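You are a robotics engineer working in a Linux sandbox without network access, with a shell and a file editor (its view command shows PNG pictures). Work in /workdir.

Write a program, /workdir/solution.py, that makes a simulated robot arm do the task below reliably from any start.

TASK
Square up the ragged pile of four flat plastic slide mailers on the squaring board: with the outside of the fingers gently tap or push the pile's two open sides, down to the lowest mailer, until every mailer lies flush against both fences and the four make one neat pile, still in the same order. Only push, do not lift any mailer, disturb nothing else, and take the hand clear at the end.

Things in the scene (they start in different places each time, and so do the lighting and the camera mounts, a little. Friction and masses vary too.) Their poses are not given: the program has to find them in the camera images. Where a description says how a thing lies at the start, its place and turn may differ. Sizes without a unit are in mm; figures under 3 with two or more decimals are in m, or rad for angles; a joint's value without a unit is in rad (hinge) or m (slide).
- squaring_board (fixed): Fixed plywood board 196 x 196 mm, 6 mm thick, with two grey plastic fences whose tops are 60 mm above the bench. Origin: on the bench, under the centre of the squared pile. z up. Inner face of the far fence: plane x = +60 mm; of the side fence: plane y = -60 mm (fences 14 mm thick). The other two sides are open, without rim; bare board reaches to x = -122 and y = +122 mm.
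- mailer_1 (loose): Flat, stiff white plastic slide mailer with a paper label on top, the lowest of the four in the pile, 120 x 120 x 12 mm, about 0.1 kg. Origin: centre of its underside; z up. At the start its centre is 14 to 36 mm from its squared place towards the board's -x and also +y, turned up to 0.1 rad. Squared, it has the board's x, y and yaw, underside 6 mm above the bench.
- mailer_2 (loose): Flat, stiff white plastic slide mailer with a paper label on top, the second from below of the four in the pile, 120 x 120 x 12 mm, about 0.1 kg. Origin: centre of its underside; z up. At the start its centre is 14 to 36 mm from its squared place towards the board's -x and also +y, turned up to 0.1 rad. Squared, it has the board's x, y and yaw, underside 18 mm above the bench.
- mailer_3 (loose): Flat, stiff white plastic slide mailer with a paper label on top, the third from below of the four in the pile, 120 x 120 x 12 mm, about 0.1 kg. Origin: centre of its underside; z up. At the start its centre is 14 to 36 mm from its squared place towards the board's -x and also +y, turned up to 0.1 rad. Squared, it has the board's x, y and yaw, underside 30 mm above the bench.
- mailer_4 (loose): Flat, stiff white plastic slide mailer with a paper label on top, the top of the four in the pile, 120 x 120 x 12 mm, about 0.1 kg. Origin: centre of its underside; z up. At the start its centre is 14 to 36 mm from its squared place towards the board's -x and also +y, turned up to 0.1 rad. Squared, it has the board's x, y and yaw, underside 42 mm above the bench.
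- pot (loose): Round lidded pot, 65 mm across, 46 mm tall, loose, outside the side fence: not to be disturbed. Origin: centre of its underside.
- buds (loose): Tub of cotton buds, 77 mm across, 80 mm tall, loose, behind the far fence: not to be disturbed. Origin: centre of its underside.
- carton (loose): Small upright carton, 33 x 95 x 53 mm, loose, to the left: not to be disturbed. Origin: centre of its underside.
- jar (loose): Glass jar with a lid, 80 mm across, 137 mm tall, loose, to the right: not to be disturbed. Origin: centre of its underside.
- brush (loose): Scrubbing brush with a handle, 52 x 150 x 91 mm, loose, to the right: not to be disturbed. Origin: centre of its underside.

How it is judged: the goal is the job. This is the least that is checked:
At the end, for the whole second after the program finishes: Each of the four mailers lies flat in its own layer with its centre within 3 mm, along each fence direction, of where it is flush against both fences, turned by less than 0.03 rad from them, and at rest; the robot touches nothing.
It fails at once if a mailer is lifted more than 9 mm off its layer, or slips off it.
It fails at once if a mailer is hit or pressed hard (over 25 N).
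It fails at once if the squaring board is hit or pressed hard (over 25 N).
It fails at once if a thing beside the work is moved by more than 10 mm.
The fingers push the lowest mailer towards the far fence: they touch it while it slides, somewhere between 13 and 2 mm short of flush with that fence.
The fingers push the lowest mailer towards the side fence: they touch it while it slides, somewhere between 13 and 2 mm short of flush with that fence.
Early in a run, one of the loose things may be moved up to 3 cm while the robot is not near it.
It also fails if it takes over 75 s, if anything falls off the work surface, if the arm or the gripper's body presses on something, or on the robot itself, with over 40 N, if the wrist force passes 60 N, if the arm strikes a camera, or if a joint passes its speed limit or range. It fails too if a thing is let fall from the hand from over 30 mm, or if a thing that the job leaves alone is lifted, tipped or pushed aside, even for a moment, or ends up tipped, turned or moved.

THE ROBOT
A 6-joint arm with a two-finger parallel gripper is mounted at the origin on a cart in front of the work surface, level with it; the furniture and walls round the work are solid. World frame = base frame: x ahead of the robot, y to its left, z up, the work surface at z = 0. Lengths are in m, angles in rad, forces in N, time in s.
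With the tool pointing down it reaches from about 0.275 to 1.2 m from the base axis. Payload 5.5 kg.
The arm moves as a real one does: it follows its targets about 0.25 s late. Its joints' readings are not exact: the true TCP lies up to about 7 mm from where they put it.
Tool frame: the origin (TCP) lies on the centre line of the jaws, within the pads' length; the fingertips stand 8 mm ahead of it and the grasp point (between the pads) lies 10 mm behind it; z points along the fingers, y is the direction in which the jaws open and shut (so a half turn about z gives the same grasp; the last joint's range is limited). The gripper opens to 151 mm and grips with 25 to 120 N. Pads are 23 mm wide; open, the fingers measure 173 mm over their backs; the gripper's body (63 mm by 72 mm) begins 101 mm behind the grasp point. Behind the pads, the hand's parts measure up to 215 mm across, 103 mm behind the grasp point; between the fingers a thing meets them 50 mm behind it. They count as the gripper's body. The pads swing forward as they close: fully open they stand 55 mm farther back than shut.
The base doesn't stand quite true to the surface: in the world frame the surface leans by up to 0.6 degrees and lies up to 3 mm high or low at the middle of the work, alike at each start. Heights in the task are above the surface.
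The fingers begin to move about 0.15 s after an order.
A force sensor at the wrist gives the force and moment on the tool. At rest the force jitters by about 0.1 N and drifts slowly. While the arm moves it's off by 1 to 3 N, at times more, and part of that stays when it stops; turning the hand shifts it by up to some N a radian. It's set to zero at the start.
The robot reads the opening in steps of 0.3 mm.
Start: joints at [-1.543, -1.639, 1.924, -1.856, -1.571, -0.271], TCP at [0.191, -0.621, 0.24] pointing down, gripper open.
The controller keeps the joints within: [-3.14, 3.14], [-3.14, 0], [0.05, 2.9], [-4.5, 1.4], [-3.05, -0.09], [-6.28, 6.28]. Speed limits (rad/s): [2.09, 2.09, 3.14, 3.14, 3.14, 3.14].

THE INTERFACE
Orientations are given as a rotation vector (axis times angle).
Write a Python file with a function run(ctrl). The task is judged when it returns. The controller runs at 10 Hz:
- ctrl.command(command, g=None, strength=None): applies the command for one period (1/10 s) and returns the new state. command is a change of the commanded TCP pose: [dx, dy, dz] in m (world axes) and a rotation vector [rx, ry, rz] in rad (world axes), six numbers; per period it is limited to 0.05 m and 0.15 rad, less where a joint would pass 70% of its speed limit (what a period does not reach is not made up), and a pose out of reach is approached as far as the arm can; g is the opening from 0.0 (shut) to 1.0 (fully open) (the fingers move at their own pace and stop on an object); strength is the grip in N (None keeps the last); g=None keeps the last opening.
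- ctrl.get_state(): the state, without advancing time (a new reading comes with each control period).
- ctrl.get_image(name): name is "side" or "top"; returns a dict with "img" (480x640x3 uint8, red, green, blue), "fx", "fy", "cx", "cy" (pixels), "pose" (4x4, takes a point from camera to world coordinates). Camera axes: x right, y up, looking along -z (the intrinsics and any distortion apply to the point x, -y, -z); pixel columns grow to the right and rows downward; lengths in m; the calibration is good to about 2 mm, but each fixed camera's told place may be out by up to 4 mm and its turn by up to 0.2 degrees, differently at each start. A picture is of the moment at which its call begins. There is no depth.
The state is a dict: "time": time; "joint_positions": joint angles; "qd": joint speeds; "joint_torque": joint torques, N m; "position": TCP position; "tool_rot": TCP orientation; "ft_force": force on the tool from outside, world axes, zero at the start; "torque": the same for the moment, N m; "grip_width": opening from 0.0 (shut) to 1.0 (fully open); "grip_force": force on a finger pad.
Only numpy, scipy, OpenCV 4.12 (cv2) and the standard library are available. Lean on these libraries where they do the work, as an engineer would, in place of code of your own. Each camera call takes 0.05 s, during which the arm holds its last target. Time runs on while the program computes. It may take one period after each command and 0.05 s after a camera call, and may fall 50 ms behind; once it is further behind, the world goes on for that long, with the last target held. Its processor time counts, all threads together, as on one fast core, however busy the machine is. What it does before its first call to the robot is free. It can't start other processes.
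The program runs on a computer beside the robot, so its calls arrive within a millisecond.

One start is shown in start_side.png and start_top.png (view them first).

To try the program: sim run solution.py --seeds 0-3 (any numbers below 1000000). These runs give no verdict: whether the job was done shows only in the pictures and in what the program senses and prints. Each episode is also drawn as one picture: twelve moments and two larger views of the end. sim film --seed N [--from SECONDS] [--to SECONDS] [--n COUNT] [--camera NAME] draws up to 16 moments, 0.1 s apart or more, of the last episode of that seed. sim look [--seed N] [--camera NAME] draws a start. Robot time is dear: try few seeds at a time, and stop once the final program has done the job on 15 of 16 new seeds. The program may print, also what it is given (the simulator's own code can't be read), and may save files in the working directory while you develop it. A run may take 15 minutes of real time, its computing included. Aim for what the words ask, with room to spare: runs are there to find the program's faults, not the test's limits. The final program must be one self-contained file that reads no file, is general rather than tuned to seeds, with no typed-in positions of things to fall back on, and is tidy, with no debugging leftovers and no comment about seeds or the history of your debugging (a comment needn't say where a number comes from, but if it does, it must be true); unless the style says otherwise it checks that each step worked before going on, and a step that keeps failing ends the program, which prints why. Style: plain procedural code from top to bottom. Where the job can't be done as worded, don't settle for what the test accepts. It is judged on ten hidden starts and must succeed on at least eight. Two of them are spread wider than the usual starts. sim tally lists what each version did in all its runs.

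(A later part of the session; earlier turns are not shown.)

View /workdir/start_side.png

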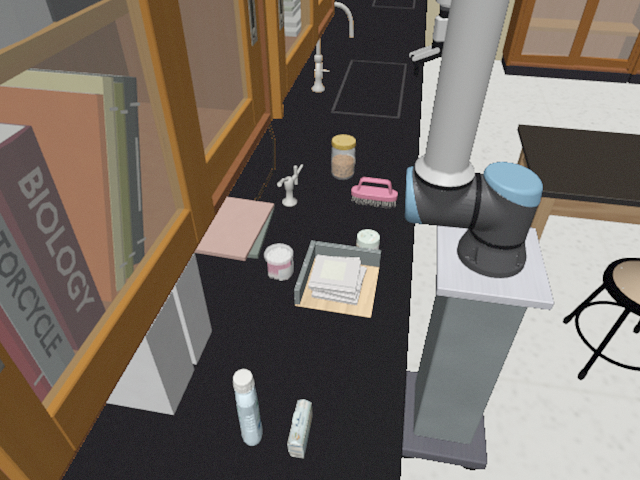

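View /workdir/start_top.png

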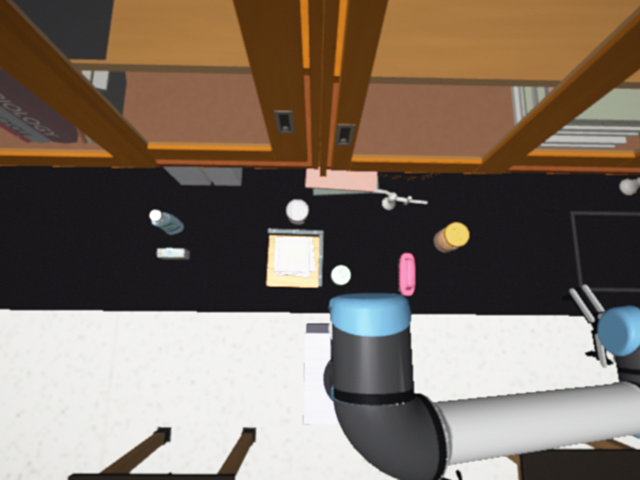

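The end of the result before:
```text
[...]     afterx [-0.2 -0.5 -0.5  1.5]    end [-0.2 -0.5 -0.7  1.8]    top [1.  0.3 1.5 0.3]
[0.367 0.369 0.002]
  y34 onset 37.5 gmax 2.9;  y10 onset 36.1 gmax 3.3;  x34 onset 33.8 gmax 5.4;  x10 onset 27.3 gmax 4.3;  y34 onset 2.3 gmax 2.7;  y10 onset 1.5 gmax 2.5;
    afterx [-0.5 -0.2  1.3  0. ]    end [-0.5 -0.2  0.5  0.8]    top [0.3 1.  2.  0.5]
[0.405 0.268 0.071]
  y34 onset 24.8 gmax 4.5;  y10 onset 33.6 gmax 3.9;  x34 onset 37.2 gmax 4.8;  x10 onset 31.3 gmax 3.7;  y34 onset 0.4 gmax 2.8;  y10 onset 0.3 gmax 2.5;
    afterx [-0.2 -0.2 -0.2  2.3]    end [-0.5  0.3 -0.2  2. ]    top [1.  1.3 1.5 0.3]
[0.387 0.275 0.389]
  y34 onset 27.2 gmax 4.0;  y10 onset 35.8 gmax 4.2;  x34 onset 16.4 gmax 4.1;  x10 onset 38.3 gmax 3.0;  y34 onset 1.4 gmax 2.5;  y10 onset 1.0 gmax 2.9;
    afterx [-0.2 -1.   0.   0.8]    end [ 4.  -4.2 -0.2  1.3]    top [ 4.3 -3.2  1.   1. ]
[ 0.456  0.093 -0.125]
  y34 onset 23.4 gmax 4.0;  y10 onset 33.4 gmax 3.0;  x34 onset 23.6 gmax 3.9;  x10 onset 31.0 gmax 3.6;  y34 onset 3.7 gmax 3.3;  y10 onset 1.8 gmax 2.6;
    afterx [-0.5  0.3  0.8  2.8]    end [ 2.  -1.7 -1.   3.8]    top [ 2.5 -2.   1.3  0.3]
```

```bash
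cd /workdir; cat > fd.py <<'E'
import cv2,numpy as np,sys,subprocess
seed,x,y=sys.argv[1],int(sys.argv[2]),int(sys.argv[3]);out=[]
for a,b in zip(sys.argv[4::2],sys.argv[5::2]):
  f=subprocess.run(f'sim film --seed {seed} --from {a} --to {b} --n 16 --camera side',shell=True,capture_output=True,text=True).stdout.split()[-1]
  im=cv2.imread(f)
  fr=[im[r*225+y:r*225+y+40,c*300+x:c*300+x+40] for r in range(4) for c in range(4)]
  big=lambda a:cv2.resize(a,(220,220),interpolation=cv2.INTER_NEAREST)
  ts=np.linspace(float(a),float(b),16)
  for k in(0,8):
    out.append(np.hstack([cv2.putText(big(fr[i]),'%.1f'%ts[i],(5,210),0,.6,(0,255,0)) for i in range(k,k+8)]))
    out.append(np.hstack([big(cv2.multiply(cv2.absdiff(fr[i],fr[max(i-1,0)]),(6,6,6,6))) for i in range(k,k+8)]))
cv2.imwrite('d/a.png',np.vstack(out))
E
python3 fd.py 11 128 100 31 43 44 56
```

View /workdir/d/a.png

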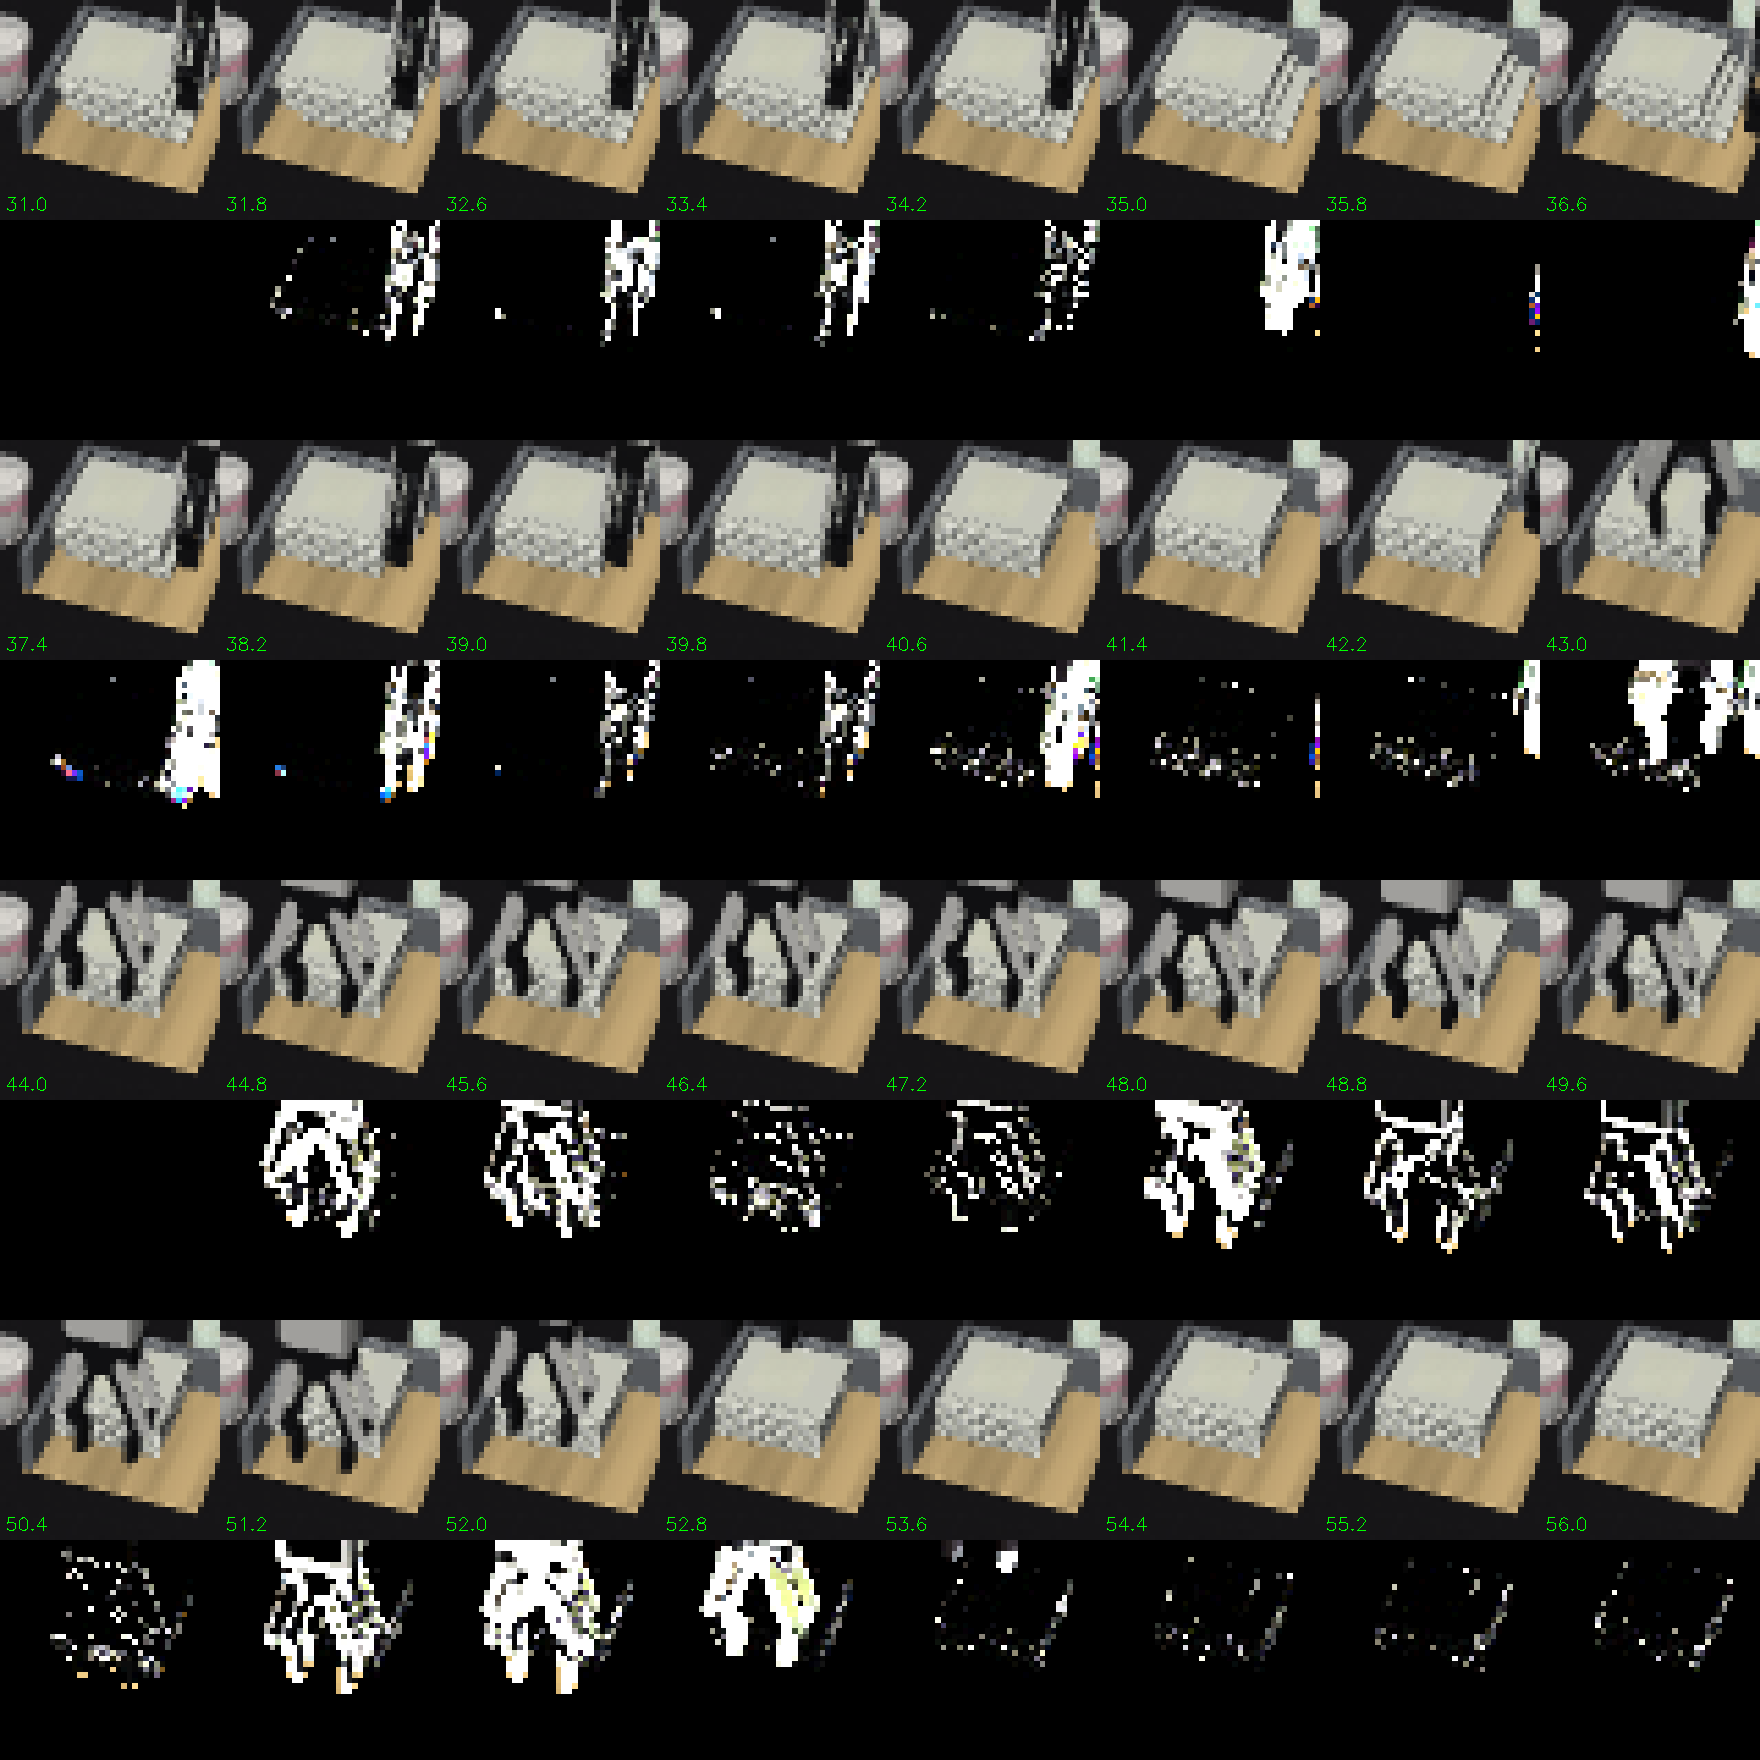

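```bash
cd /workdir; cat > jit.py <<'E'
import cv2,numpy as np,sys,subprocess
def frames(seed,a,b,cam='side',n=16):
  f=subprocess.run(f'sim film --seed {seed} --from {a} --to {b} --n {n} --camera {cam}',shell=True,capture_output=True,text=True).stdout.split()[-1]
  im=cv2.imread(f);return [im[r*225:r*225+225,c*300:c*300+300] for r in range(im.shape[0]//225) for c in range(4)][:n]
def centre(fr):
  f=fr.astype(int);m=((f[...,2]-f[...,0]>35)&(f[...,1]>95)&(f[...,2]-f[...,1]<60)).astype('u1');m[:95]=0;m[170:]=0;m[:,:125]=0;m[:,190:]=0
  n,l,st,c=cv2.connectedComponentsWithStats(m);k=1+st[1:,4].argmax();x,y,w,h=st[k,:4];return x+w//2,y+h//2-4
if __name__=='__main__':
  t=[]
  for seed,end in zip(sys.argv[1::2],sys.argv[2::2]):
    fr=frames(seed,float(end)-2.2,float(end)-.1,n=8);x,y=centre(fr[-1]);fr=[f[y-18:y+18,x-20:x+20] for f in fr]
    d=[cv2.absdiff(a,b) for a,b in zip(fr,fr[1:])]
    print(seed,[int((e.max(2)>8).sum()) for e in d])
    t.append(np.vstack([cv2.resize(a,None,fx=5,fy=5,interpolation=0) for a in(fr[-1],cv2.multiply(np.max(d,0),(6,6,6,6)))]))
  while len(t)%8:t.append(t[0]*0)
  cv2.imwrite('d/a.png',np.vstack([np.hstack(t[i:i+8]) for i in range(0,len(t),8)]))
E
python3 jit.py 1 71.7 2 62.2 3 55 4 56.8 5 58.8 6 57.9 10 59.2 11 56.6 12 58.9 13 57.5
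```

View /workdir/d/a.png

```text
1 [1436, 1440, 1440, 1433, 1291, 1434, 1440]
2 [1434, 1440, 1440, 1438, 1305, 1438, 1440]
Traceback (most recent call last):
  File "/workdir/jit.py", line 11, in <module>
    fr=frames(seed,float(end)-2.2,float(end)-.1,n=8);x,y=centre(fr[-1]);fr=[f[y-18:y+18,x-20:x+20] for f in fr]
                                                         ~~~~~~^^^^^^^^
  File "/workdir/jit.py", line 7, in centre
    n,l,st,c=cv2.connectedComponentsWithStats(m);k=1+st[1:,4].argmax();x,y,w,h=st[k,:4];return x+w//2,y+h//2-4
                                                     ~~~~~~~~~~~~~~~^^
ValueError: attempt to get argmax of an empty sequence
```

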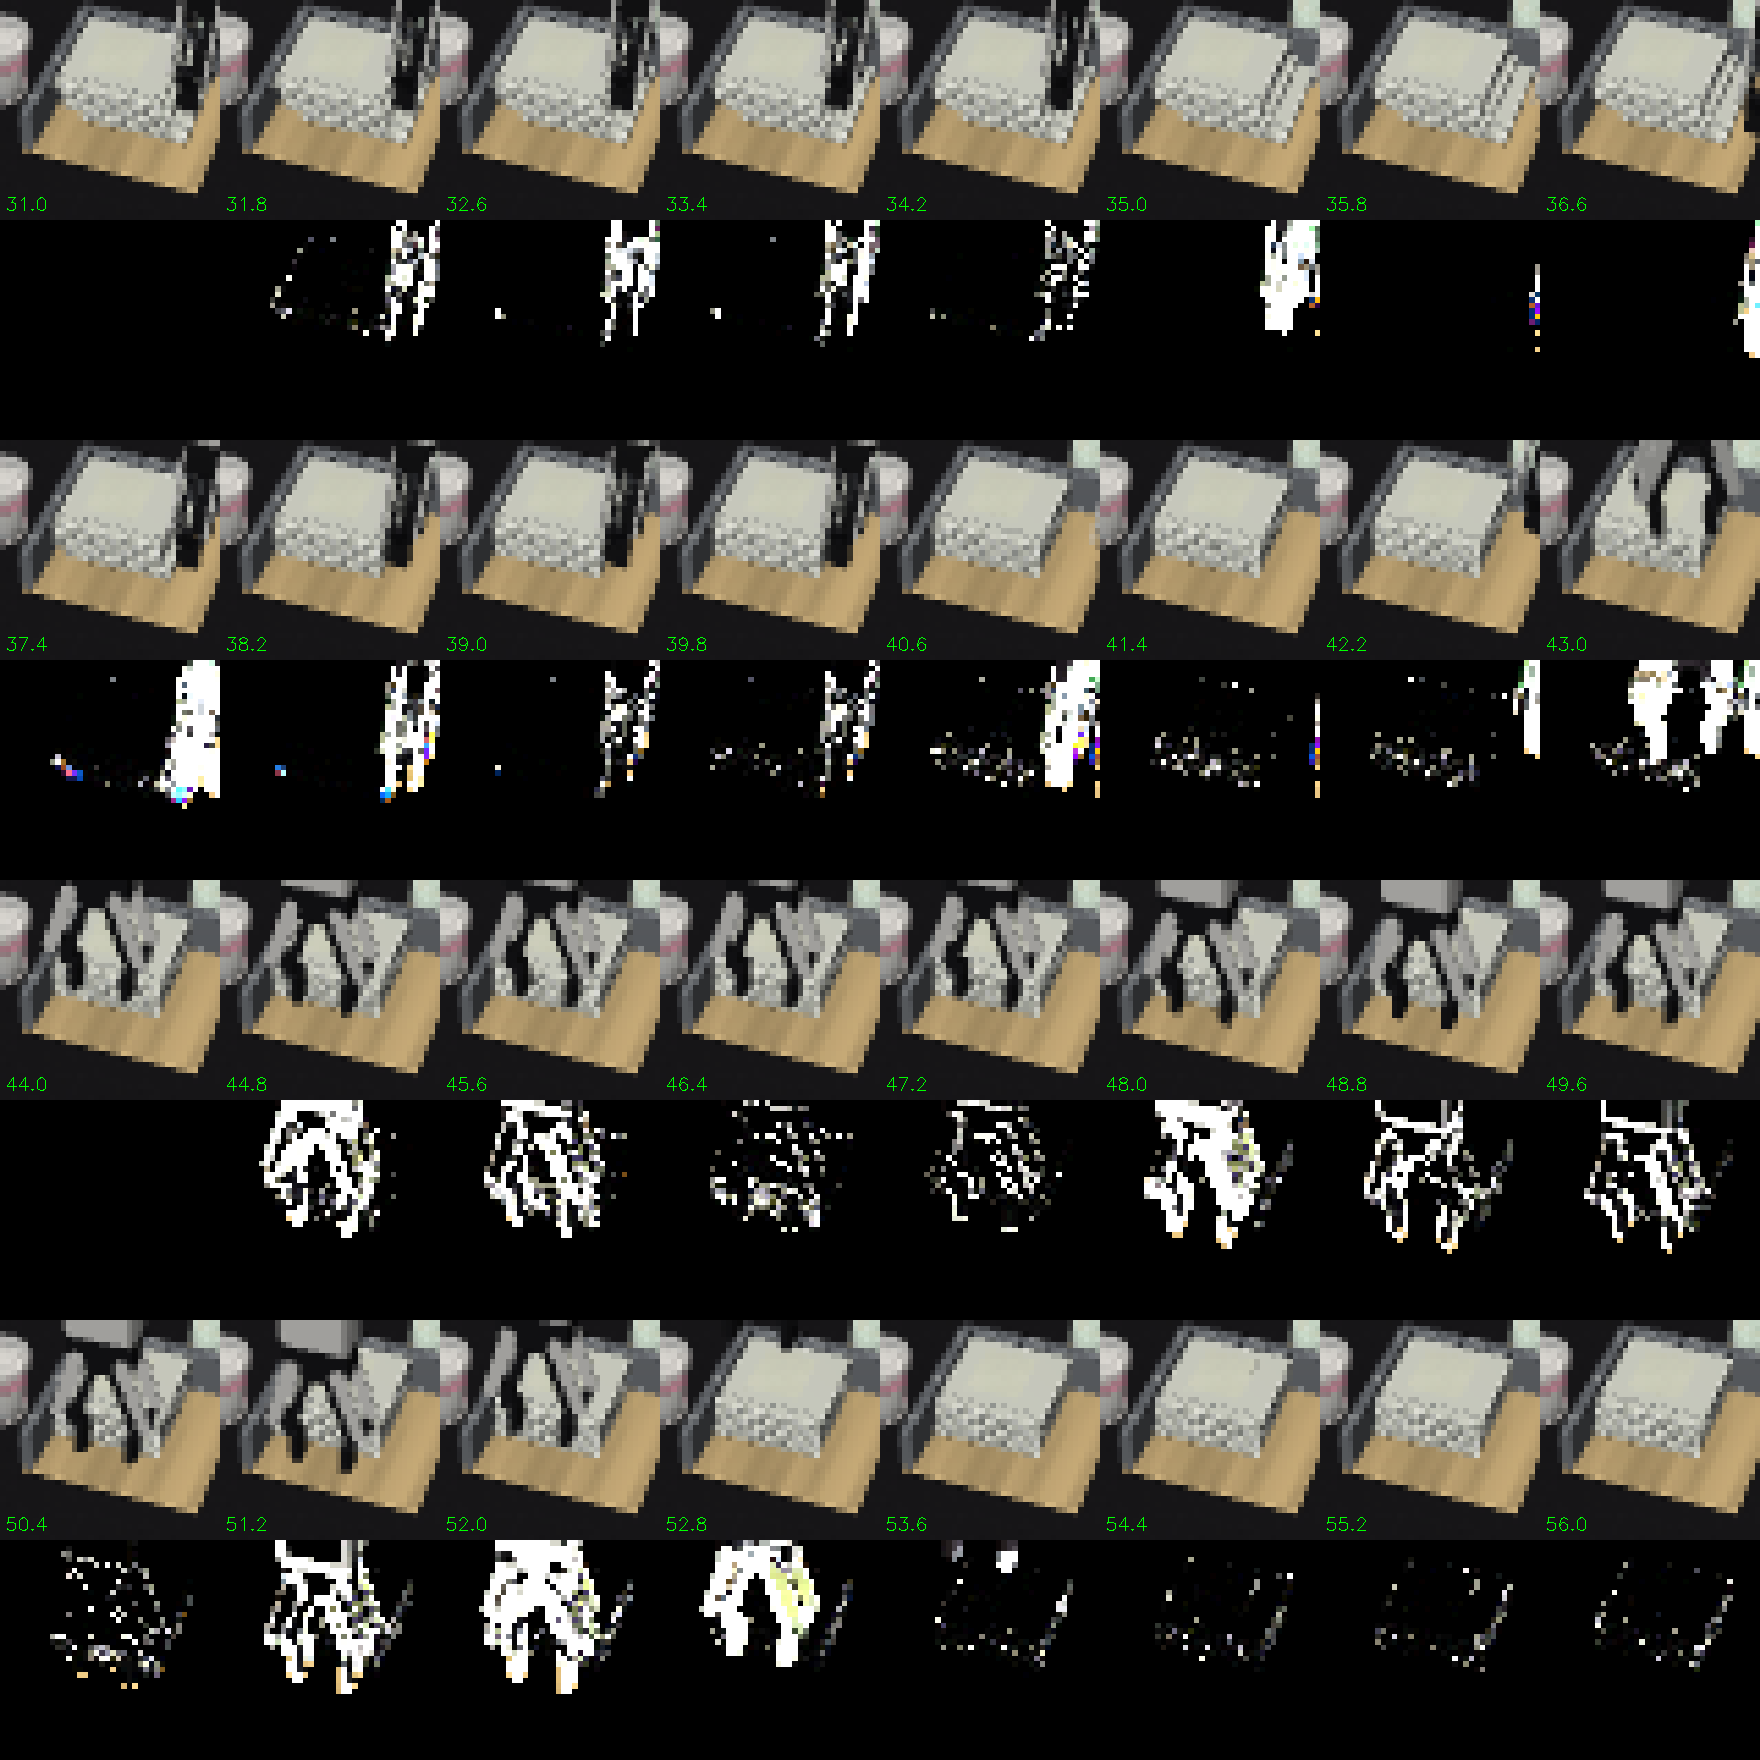

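```bash
cd /workdir; sed -i 's/float(end)-2.2,float(end)-.1,n=8)/float(end)-3.1,float(end)-.1)[1::2]/' jit.py; python3 jit.py 1 71.7 2 62.2 3 55 4 56.8 5 58.8 6 57.9 10 59.2 11 56.6 12 58.9 13 57.5
```

View /workdir/d/a.png

```text
1 [0, 0, 0, 0, 0, 0, 0]
2 [0, 0, 0, 0, 0, 0, 0]
3 [21, 0, 0, 0, 0, 0, 0]
4 [0, 0, 0, 0, 0, 0, 0]
5 [0, 0, 0, 0, 0, 0, 0]
6 [0, 0, 0, 0, 0, 0, 0]
10 [10, 11, 13, 10, 12, 14, 10]
11 [18, 21, 20, 15, 25, 17, 14]
12 [12, 18, 21, 12, 17, 16, 14]
13 [0, 0, 0, 0, 0, 0, 0]
```

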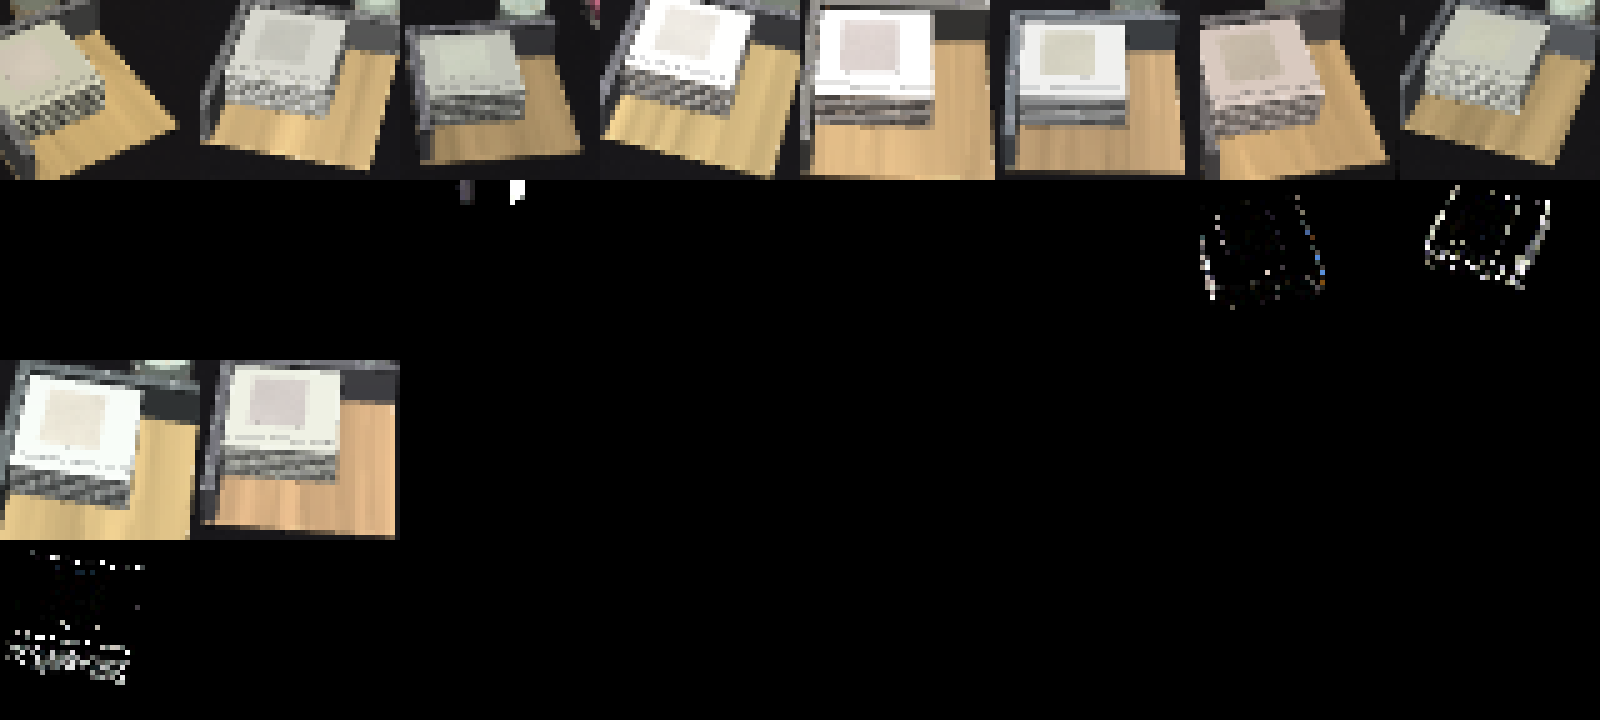

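```bash
cd /workdir; python3 fd.py 10 138 118 25.5 31.5 36 45; cp d/a.png d/b.png; python3 fd.py 12 135 133 25 31 35.5 44.5
```

View /workdir/d/b.png

View /workdir/d/a.png

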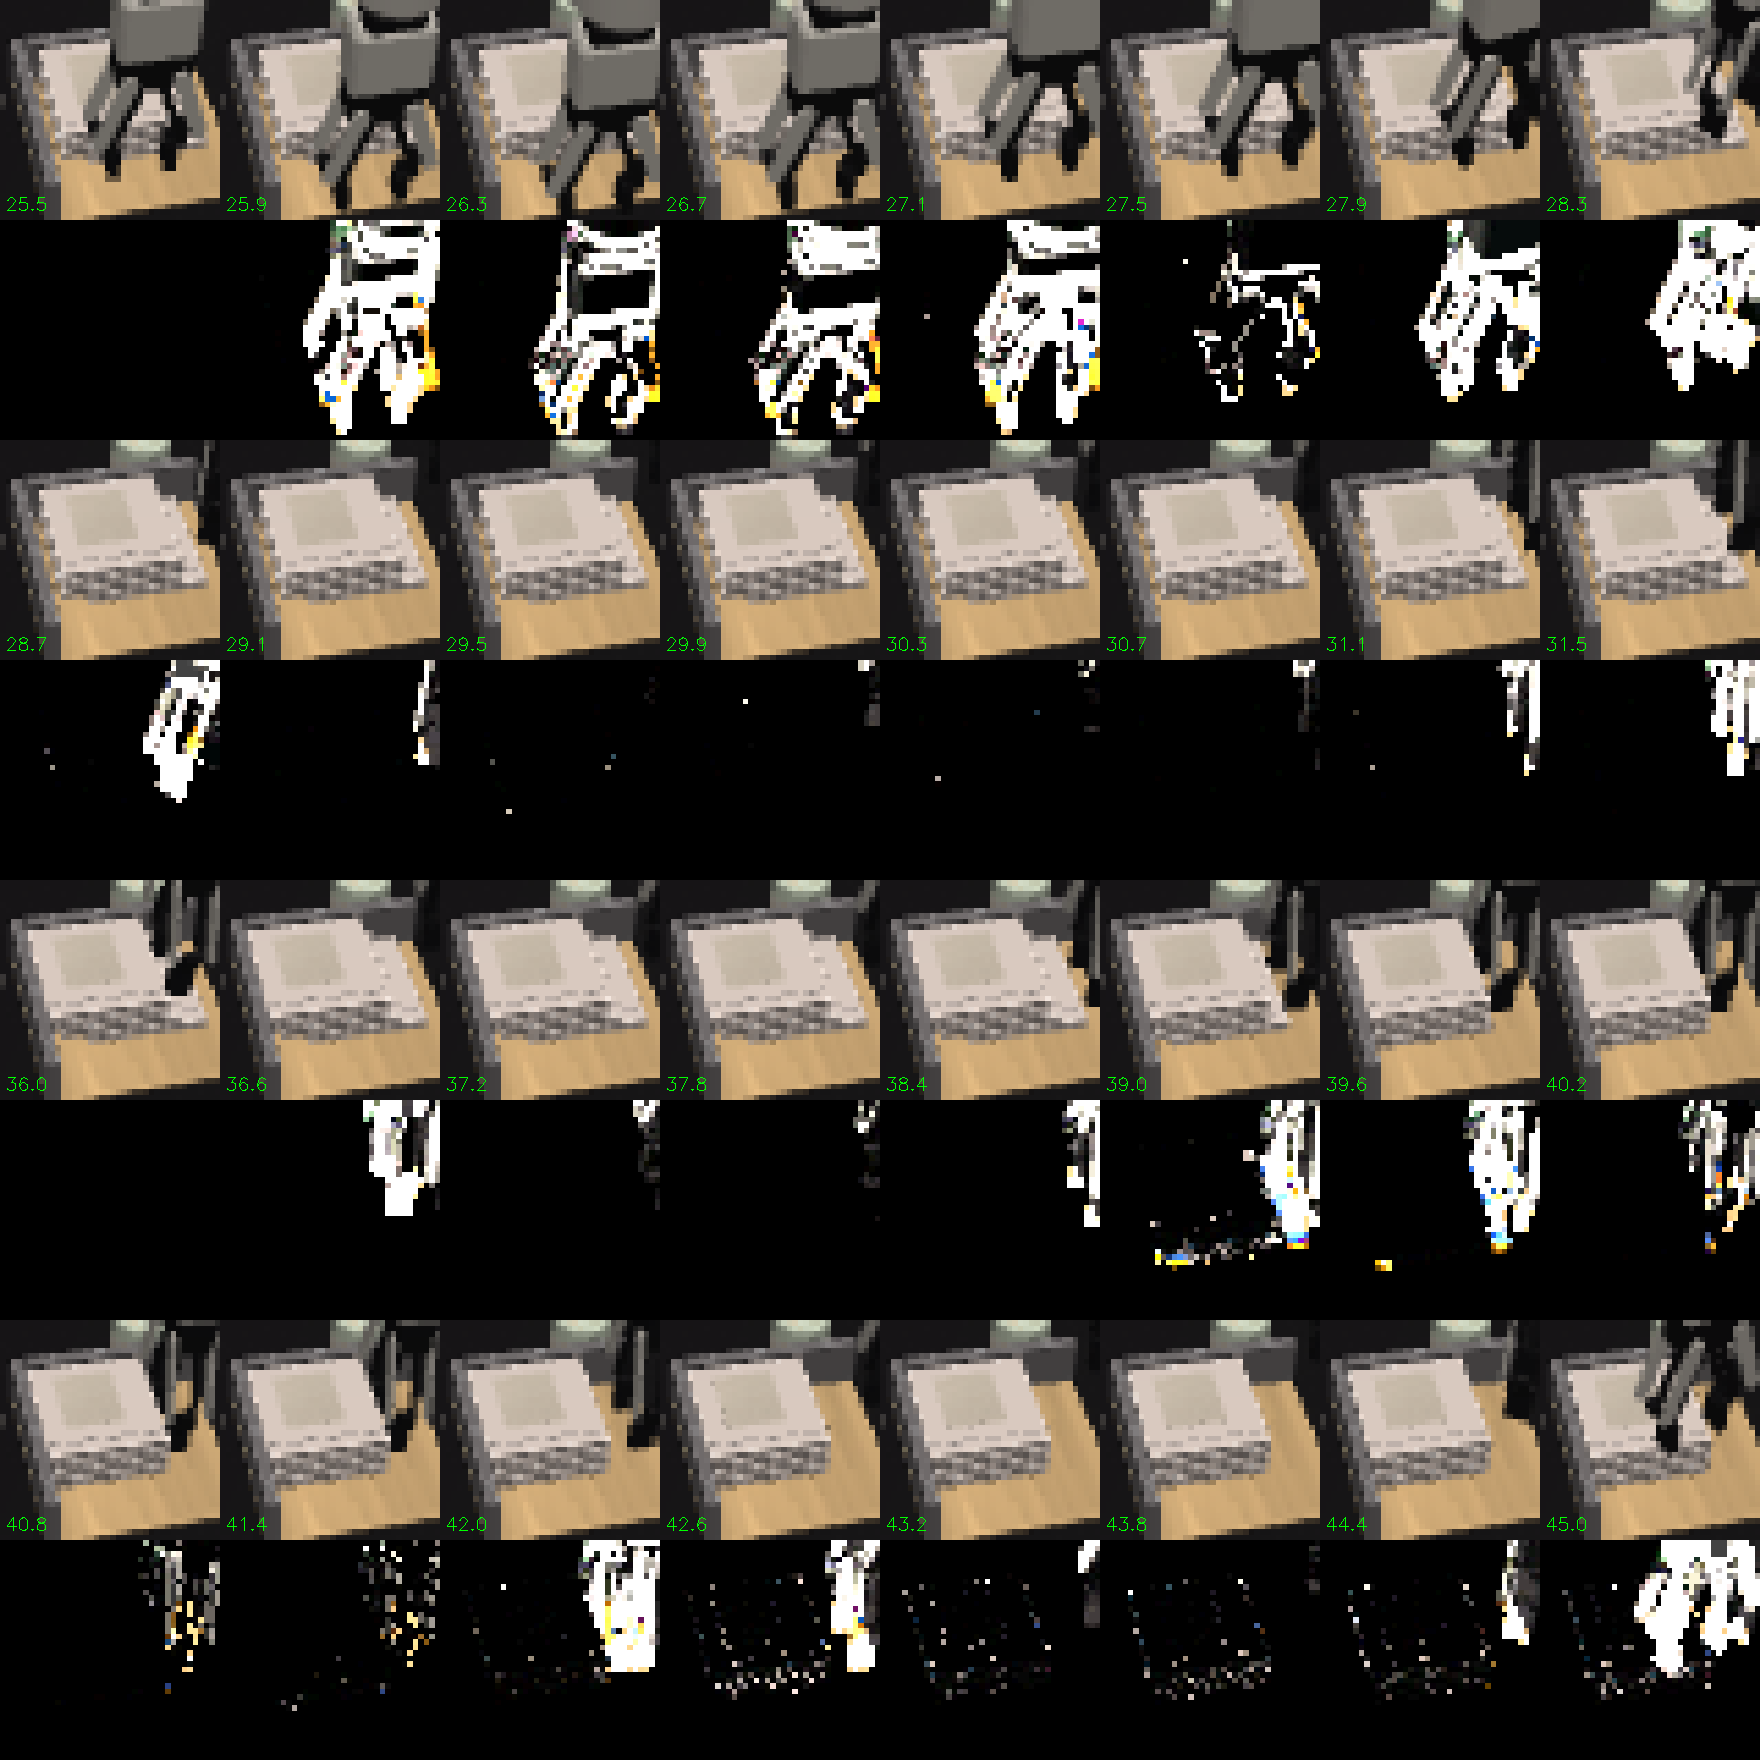

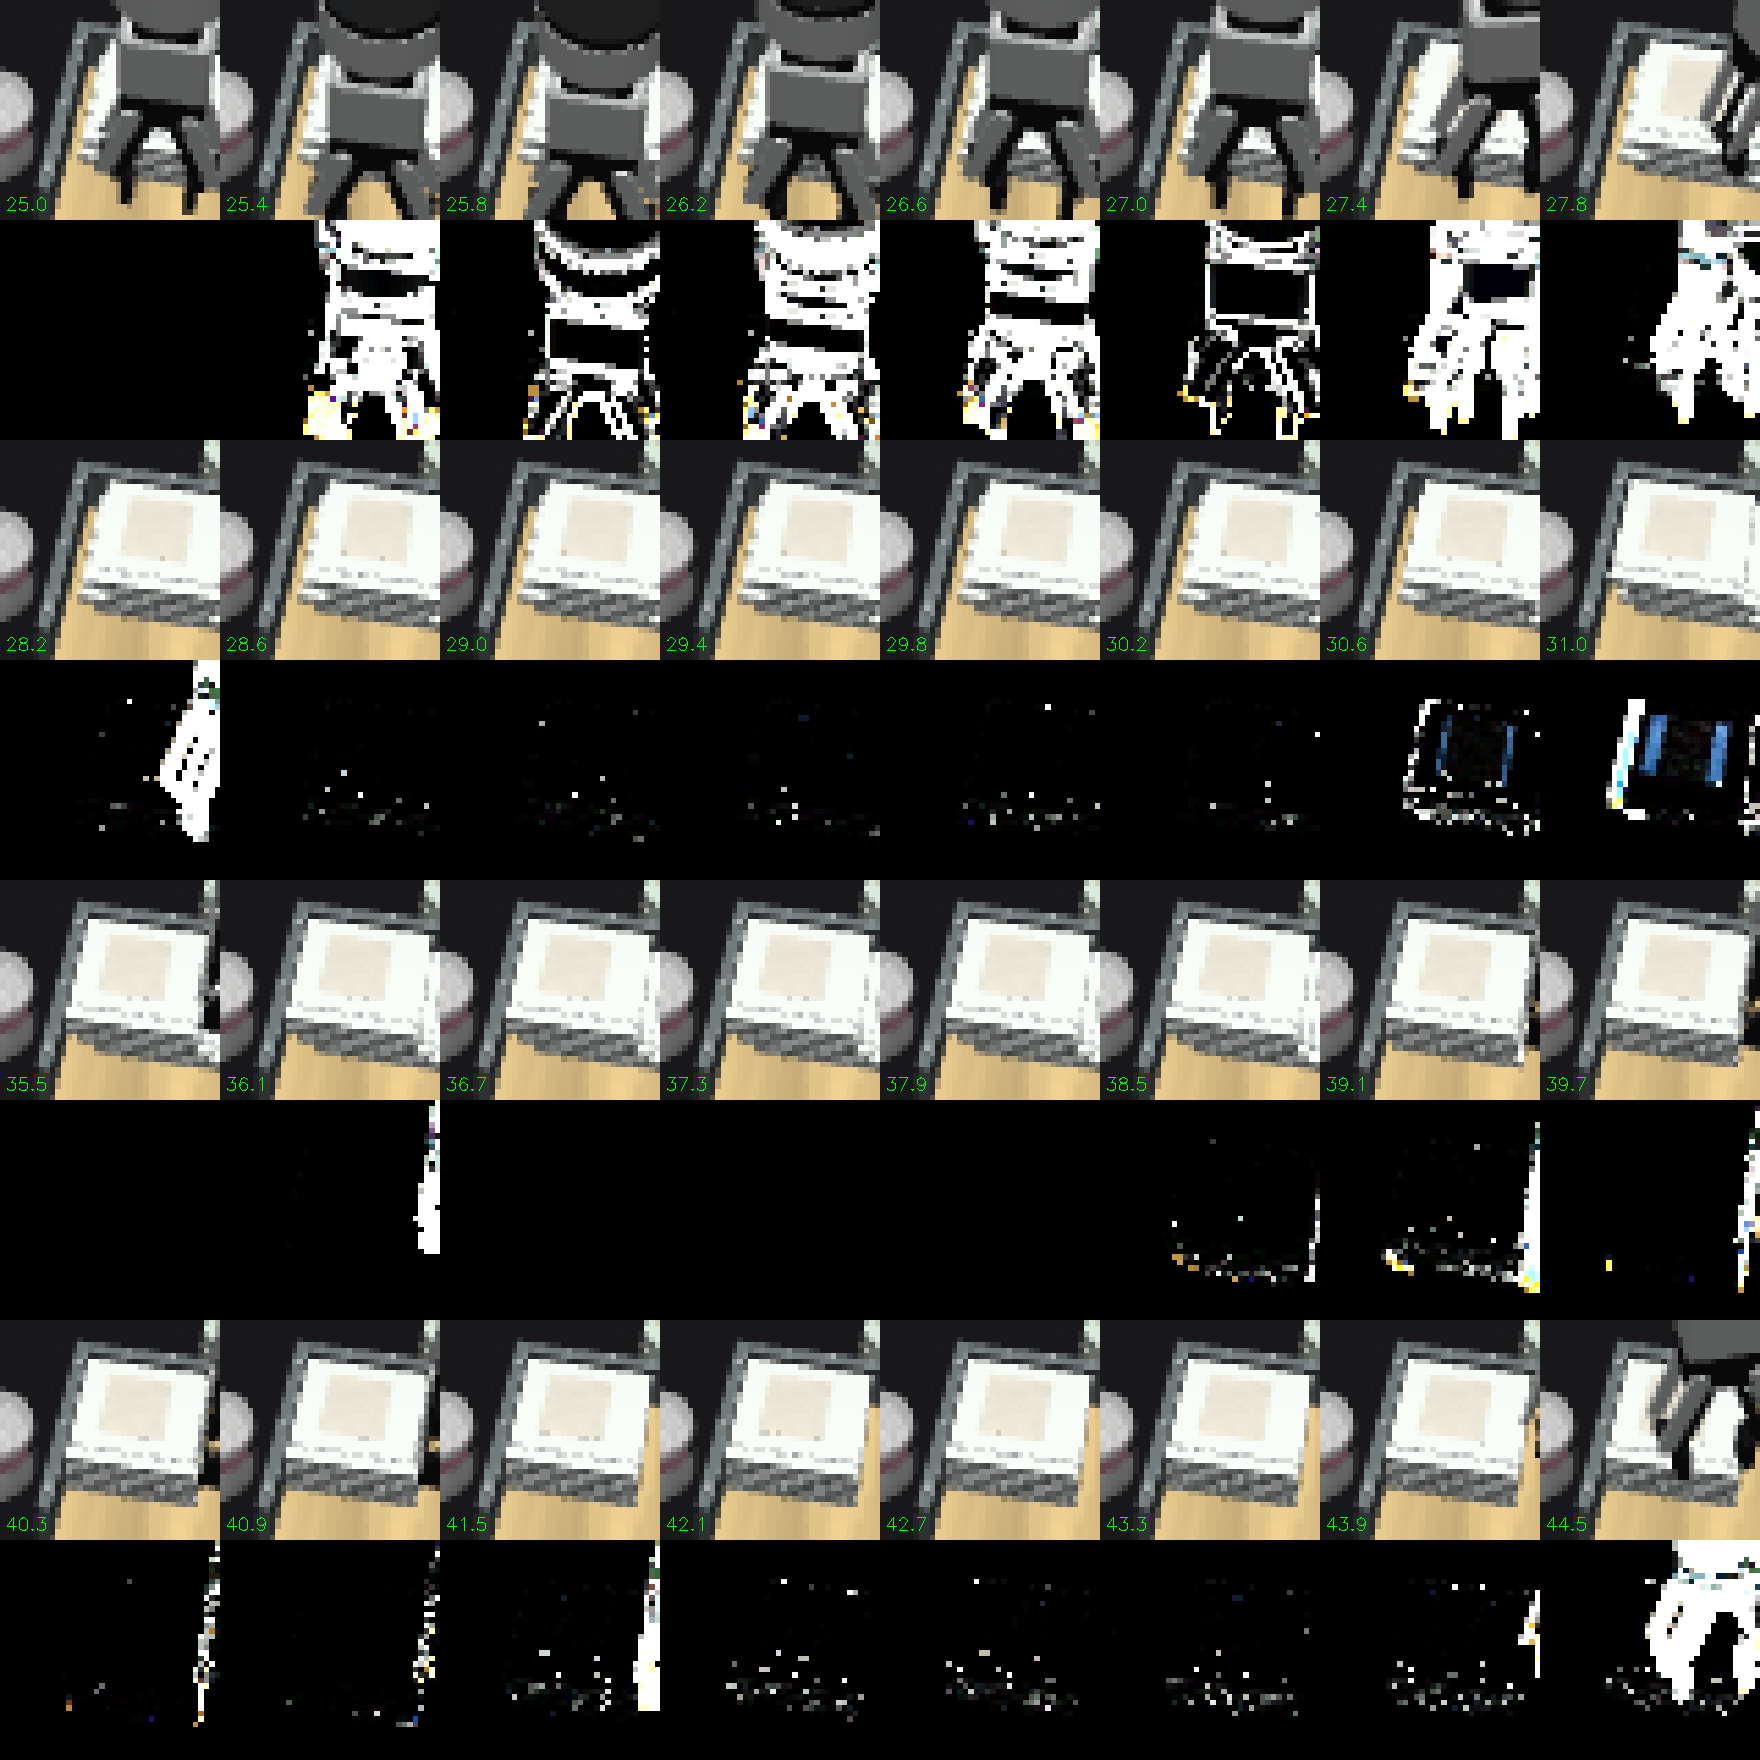

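```bash
cd /workdir; cat > ex.txt <<'E'

def watch(arm,work,name):
    hold(arm,2);ims=[]
    g=np.arange(-.066,.066,.002);P=np.vstack([grid(g,g,.054),grid(g,np.arange(.05,.115,.001)[:len(g)] if 0 else np.linspace(.06,.115,len(g)),.054)])
    P=to_world(work['board'],P)
    for i in range(3):
        c=arm['ctrl'].get_image('side');ims.append(c);_imgs.append(('watch '+name,c))
        if i<2:hold(arm,4)
    a=[sample(c,P).mean(2) for c in ims]
    d=[np.abs(a[i]-a[j]) for i,j in((0,1),(1,2),(0,2))]
    print('WATCH',name,round(arm['state']['time'],1),[(round(float(np.percentile(e,99.7)),1),round(float(np.percentile(e,70)),1)) for e in d])
def press(arm,work,f):
    p=to_world(work['board'],[-.003,.003,PILE_TOP+work['tcp_lift']+.002])
    rise(arm,OVER_FENCES+work['tcp_lift']);q=arm['position'];move(arm,np.r_[p[:2],q[2]],HOP_SPEED);move(arm,p,HOP_SPEED);hold(arm,2)
    creep(arm,np.array([0,0,-1.]),.002,.008,f);rise(arm,q[2]);move(arm,q,HOP_SPEED)
E
cat > ex1.txt <<'E'
SEAT_SPEED=.003;TOUCH_ERROR=.0025
def square_pile(arm):
    ctrl = arm["ctrl"]
    move(arm, PARK, TRAVEL_SPEED, hand_rotation(0, "y"))
    board, board_in_top = find_board(ctrl)
    overhang = pile_overhang(ctrl.get_image("top"), board_in_top)
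    work = {"board": board, "tcp_lift": touch_pile_top(arm, board), "stops": {}}
    for side in ("y", "x"):
        push_side(arm, work, side, max(overhang[side], RAGGED))
    watch(arm,work,'pushed')
    press(arm,work,4);watch(arm,work,'pressed')
    s=work['stops']['x']
    stroke(arm,work,'x',UPPER_STROKE,.05,s+.003,.003,8);watch(arm,work,'upper')
    stroke(arm,work,'x',LOWER_STROKE,.05,s+.003,.003,8);watch(arm,work,'lower')
LAST_STROKE_START=70
E
python3 - <<'E'
w=open('wrap.txt').read().replace("if height<.02 and side not in","if 0 and side not in").replace("_imgs.append(('stroke',arm['ctrl'].get_image('side')));","");open('wrap2.txt','w').write(w)
E
cat solution.py wrap2.txt ex.txt ex1.txt > dev.py; sim run dev.py --seeds 10-12 | grep -v Pushed
```

```text
seed 10: ran (64.08 s, 0.17 s of it while the program computed)
  peaks (forces smoothed over 0.04 s; joint_speed as a share of its limit): {'wrist_N': 13.59, 'joint_speed': 0.53}
  printed:
    board [0.3867 0.2754 0.3889] top-avg [ 0.2 -4.8 -0.8]
    overhang {'x': 42.0, 'y': 33.0}
    lift 6.3 t 10.6
    y h34 start 52 stop -5.85 t 20.7 slide 2.2 peak 7.8 q3 2.43
    y h10 start 52 stop -5.98 t 25.8 slide 2.4 peak 8.1 q3 2.46
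    x h34 start 61 stop -1.49 t 36.3 slide 1.9 peak 10.9 q3 2.66
    x h10 start 61 stop -1.65 t 41.5 slide 2.5 peak 8.7 q3 2.69
    WATCH pushed 42.6 [(7.7, 1.0), (7.0, 1.0), (9.0, 1.3)]
    WATCH pressed 50.5 [(7.3, 1.0), (8.3, 1.0), (11.3, 1.3)]
    x h34 start 50 stop -1.49 t 55.5 slide 2.1 peak 11.4 q3 2.64
    WATCH upper 56.6 [(9.0, 1.3), (8.0, 1.0), (10.0, 1.3)]
    x h10 start 50 stop -1.71 t 61.6 slide 2.1 peak 14.4 q3 2.68
    WATCH lower 62.7 [(6.6, 1.0), (8.0, 1.0), (9.7, 1.3)]
seed 11: ran (62.37 s, 0.17 s of it while the program computed)
  peaks (forces smoothed over 0.04 s; joint_speed as a share of its limit): {'wrist_N': 15.77, 'joint_speed': 0.51}
  printed:
    board [ 0.4558  0.0933 -0.1249] top-avg [-6.7 -3.  -0.2]
    overhang {'x': 38.5, 'y': 32.0}
    lift 7.0 t 9.8
    y h34 start 51 stop -2.17 t 19.0 slide 2.4 peak 7.7 q3 2.43
    y h10 start 51 stop -2.11 t 23.9 slide 2.5 peak 6.4 q3 2.46
    x h34 start 58 stop -3.08 t 34.7 slide 2.0 peak 10.5 q3 2.65
    x h10 start 58 stop -3.43 t 40.0 slide 3.9 peak 16.8 q3 2.69
    WATCH pushed 41.1 [(14.0, 1.3), (13.7, 1.3), (16.0, 2.0)]
    WATCH pressed 48.7 [(10.3, 1.3), (11.6, 1.3), (12.0, 1.7)]
    x h34 start 50 stop -3.25 t 53.8 slide 2.0 peak 13.0 q3 2.65
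    WATCH upper 54.9 [(3.3, 0.7), (3.3, 0.7), (3.3, 0.7)]
    x h10 start 50 stop -3.3 t 59.9 slide 1.9 peak 11.3 q3 2.68
    WATCH lower 61.0 [(10.7, 1.3), (11.3, 1.3), (12.3, 1.7)]
seed 12: ran (63.7 s, 0.2 s of it while the program computed)
  peaks (forces smoothed over 0.04 s; joint_speed as a share of its limit): {'wrist_N': 14.69, 'joint_speed': 0.48}
  printed:
    board [0.3673 0.3686 0.0021] top-avg [-1.1 -1.1 -0.5]
    overhang {'x': 36.0, 'y': 38.0}
    lift 6.1 t 11.1
    y h34 start 57 stop -1.48 t 20.2 slide 3.1 peak 6.9 q3 2.28
    y h10 start 57 stop -1.56 t 25.4 slide 3.9 peak 9.0 q3 2.30
    x h34 start 55 stop -2.82 t 36.1 slide 1.9 peak 13.5 q3 2.51
    x h10 start 55 stop -2.88 t 41.2 slide 5.1 peak 13.3 q3 2.54
    WATCH pushed 42.4 [(11.3, 1.3), (13.0, 1.0), (16.0, 1.3)]
    WATCH pressed 50.0 [(14.3, 1.3), (13.7, 1.3), (16.7, 1.3)]
    x h34 start 50 stop -2.83 t 55.1 slide 2.3 peak 15.4 q3 2.51
    WATCH upper 56.2 [(4.0, 1.0), (4.3, 1.0), (4.0, 1.0)]
    x h10 start 50 stop -2.9 t 61.2 slide 1.7 peak 13.1 q3 2.54
    WATCH lower 62.3 [(12.0, 1.3), (13.0, 1.0), (15.7, 1.3)]
seed 10 drawn, picture: /workdir/pics/film_47_10.png
seed 11 drawn, picture: /workdir/pics/film_47_11.png
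seed 12 drawn, picture: /workdir/pics/film_47_12.png
3 run
```

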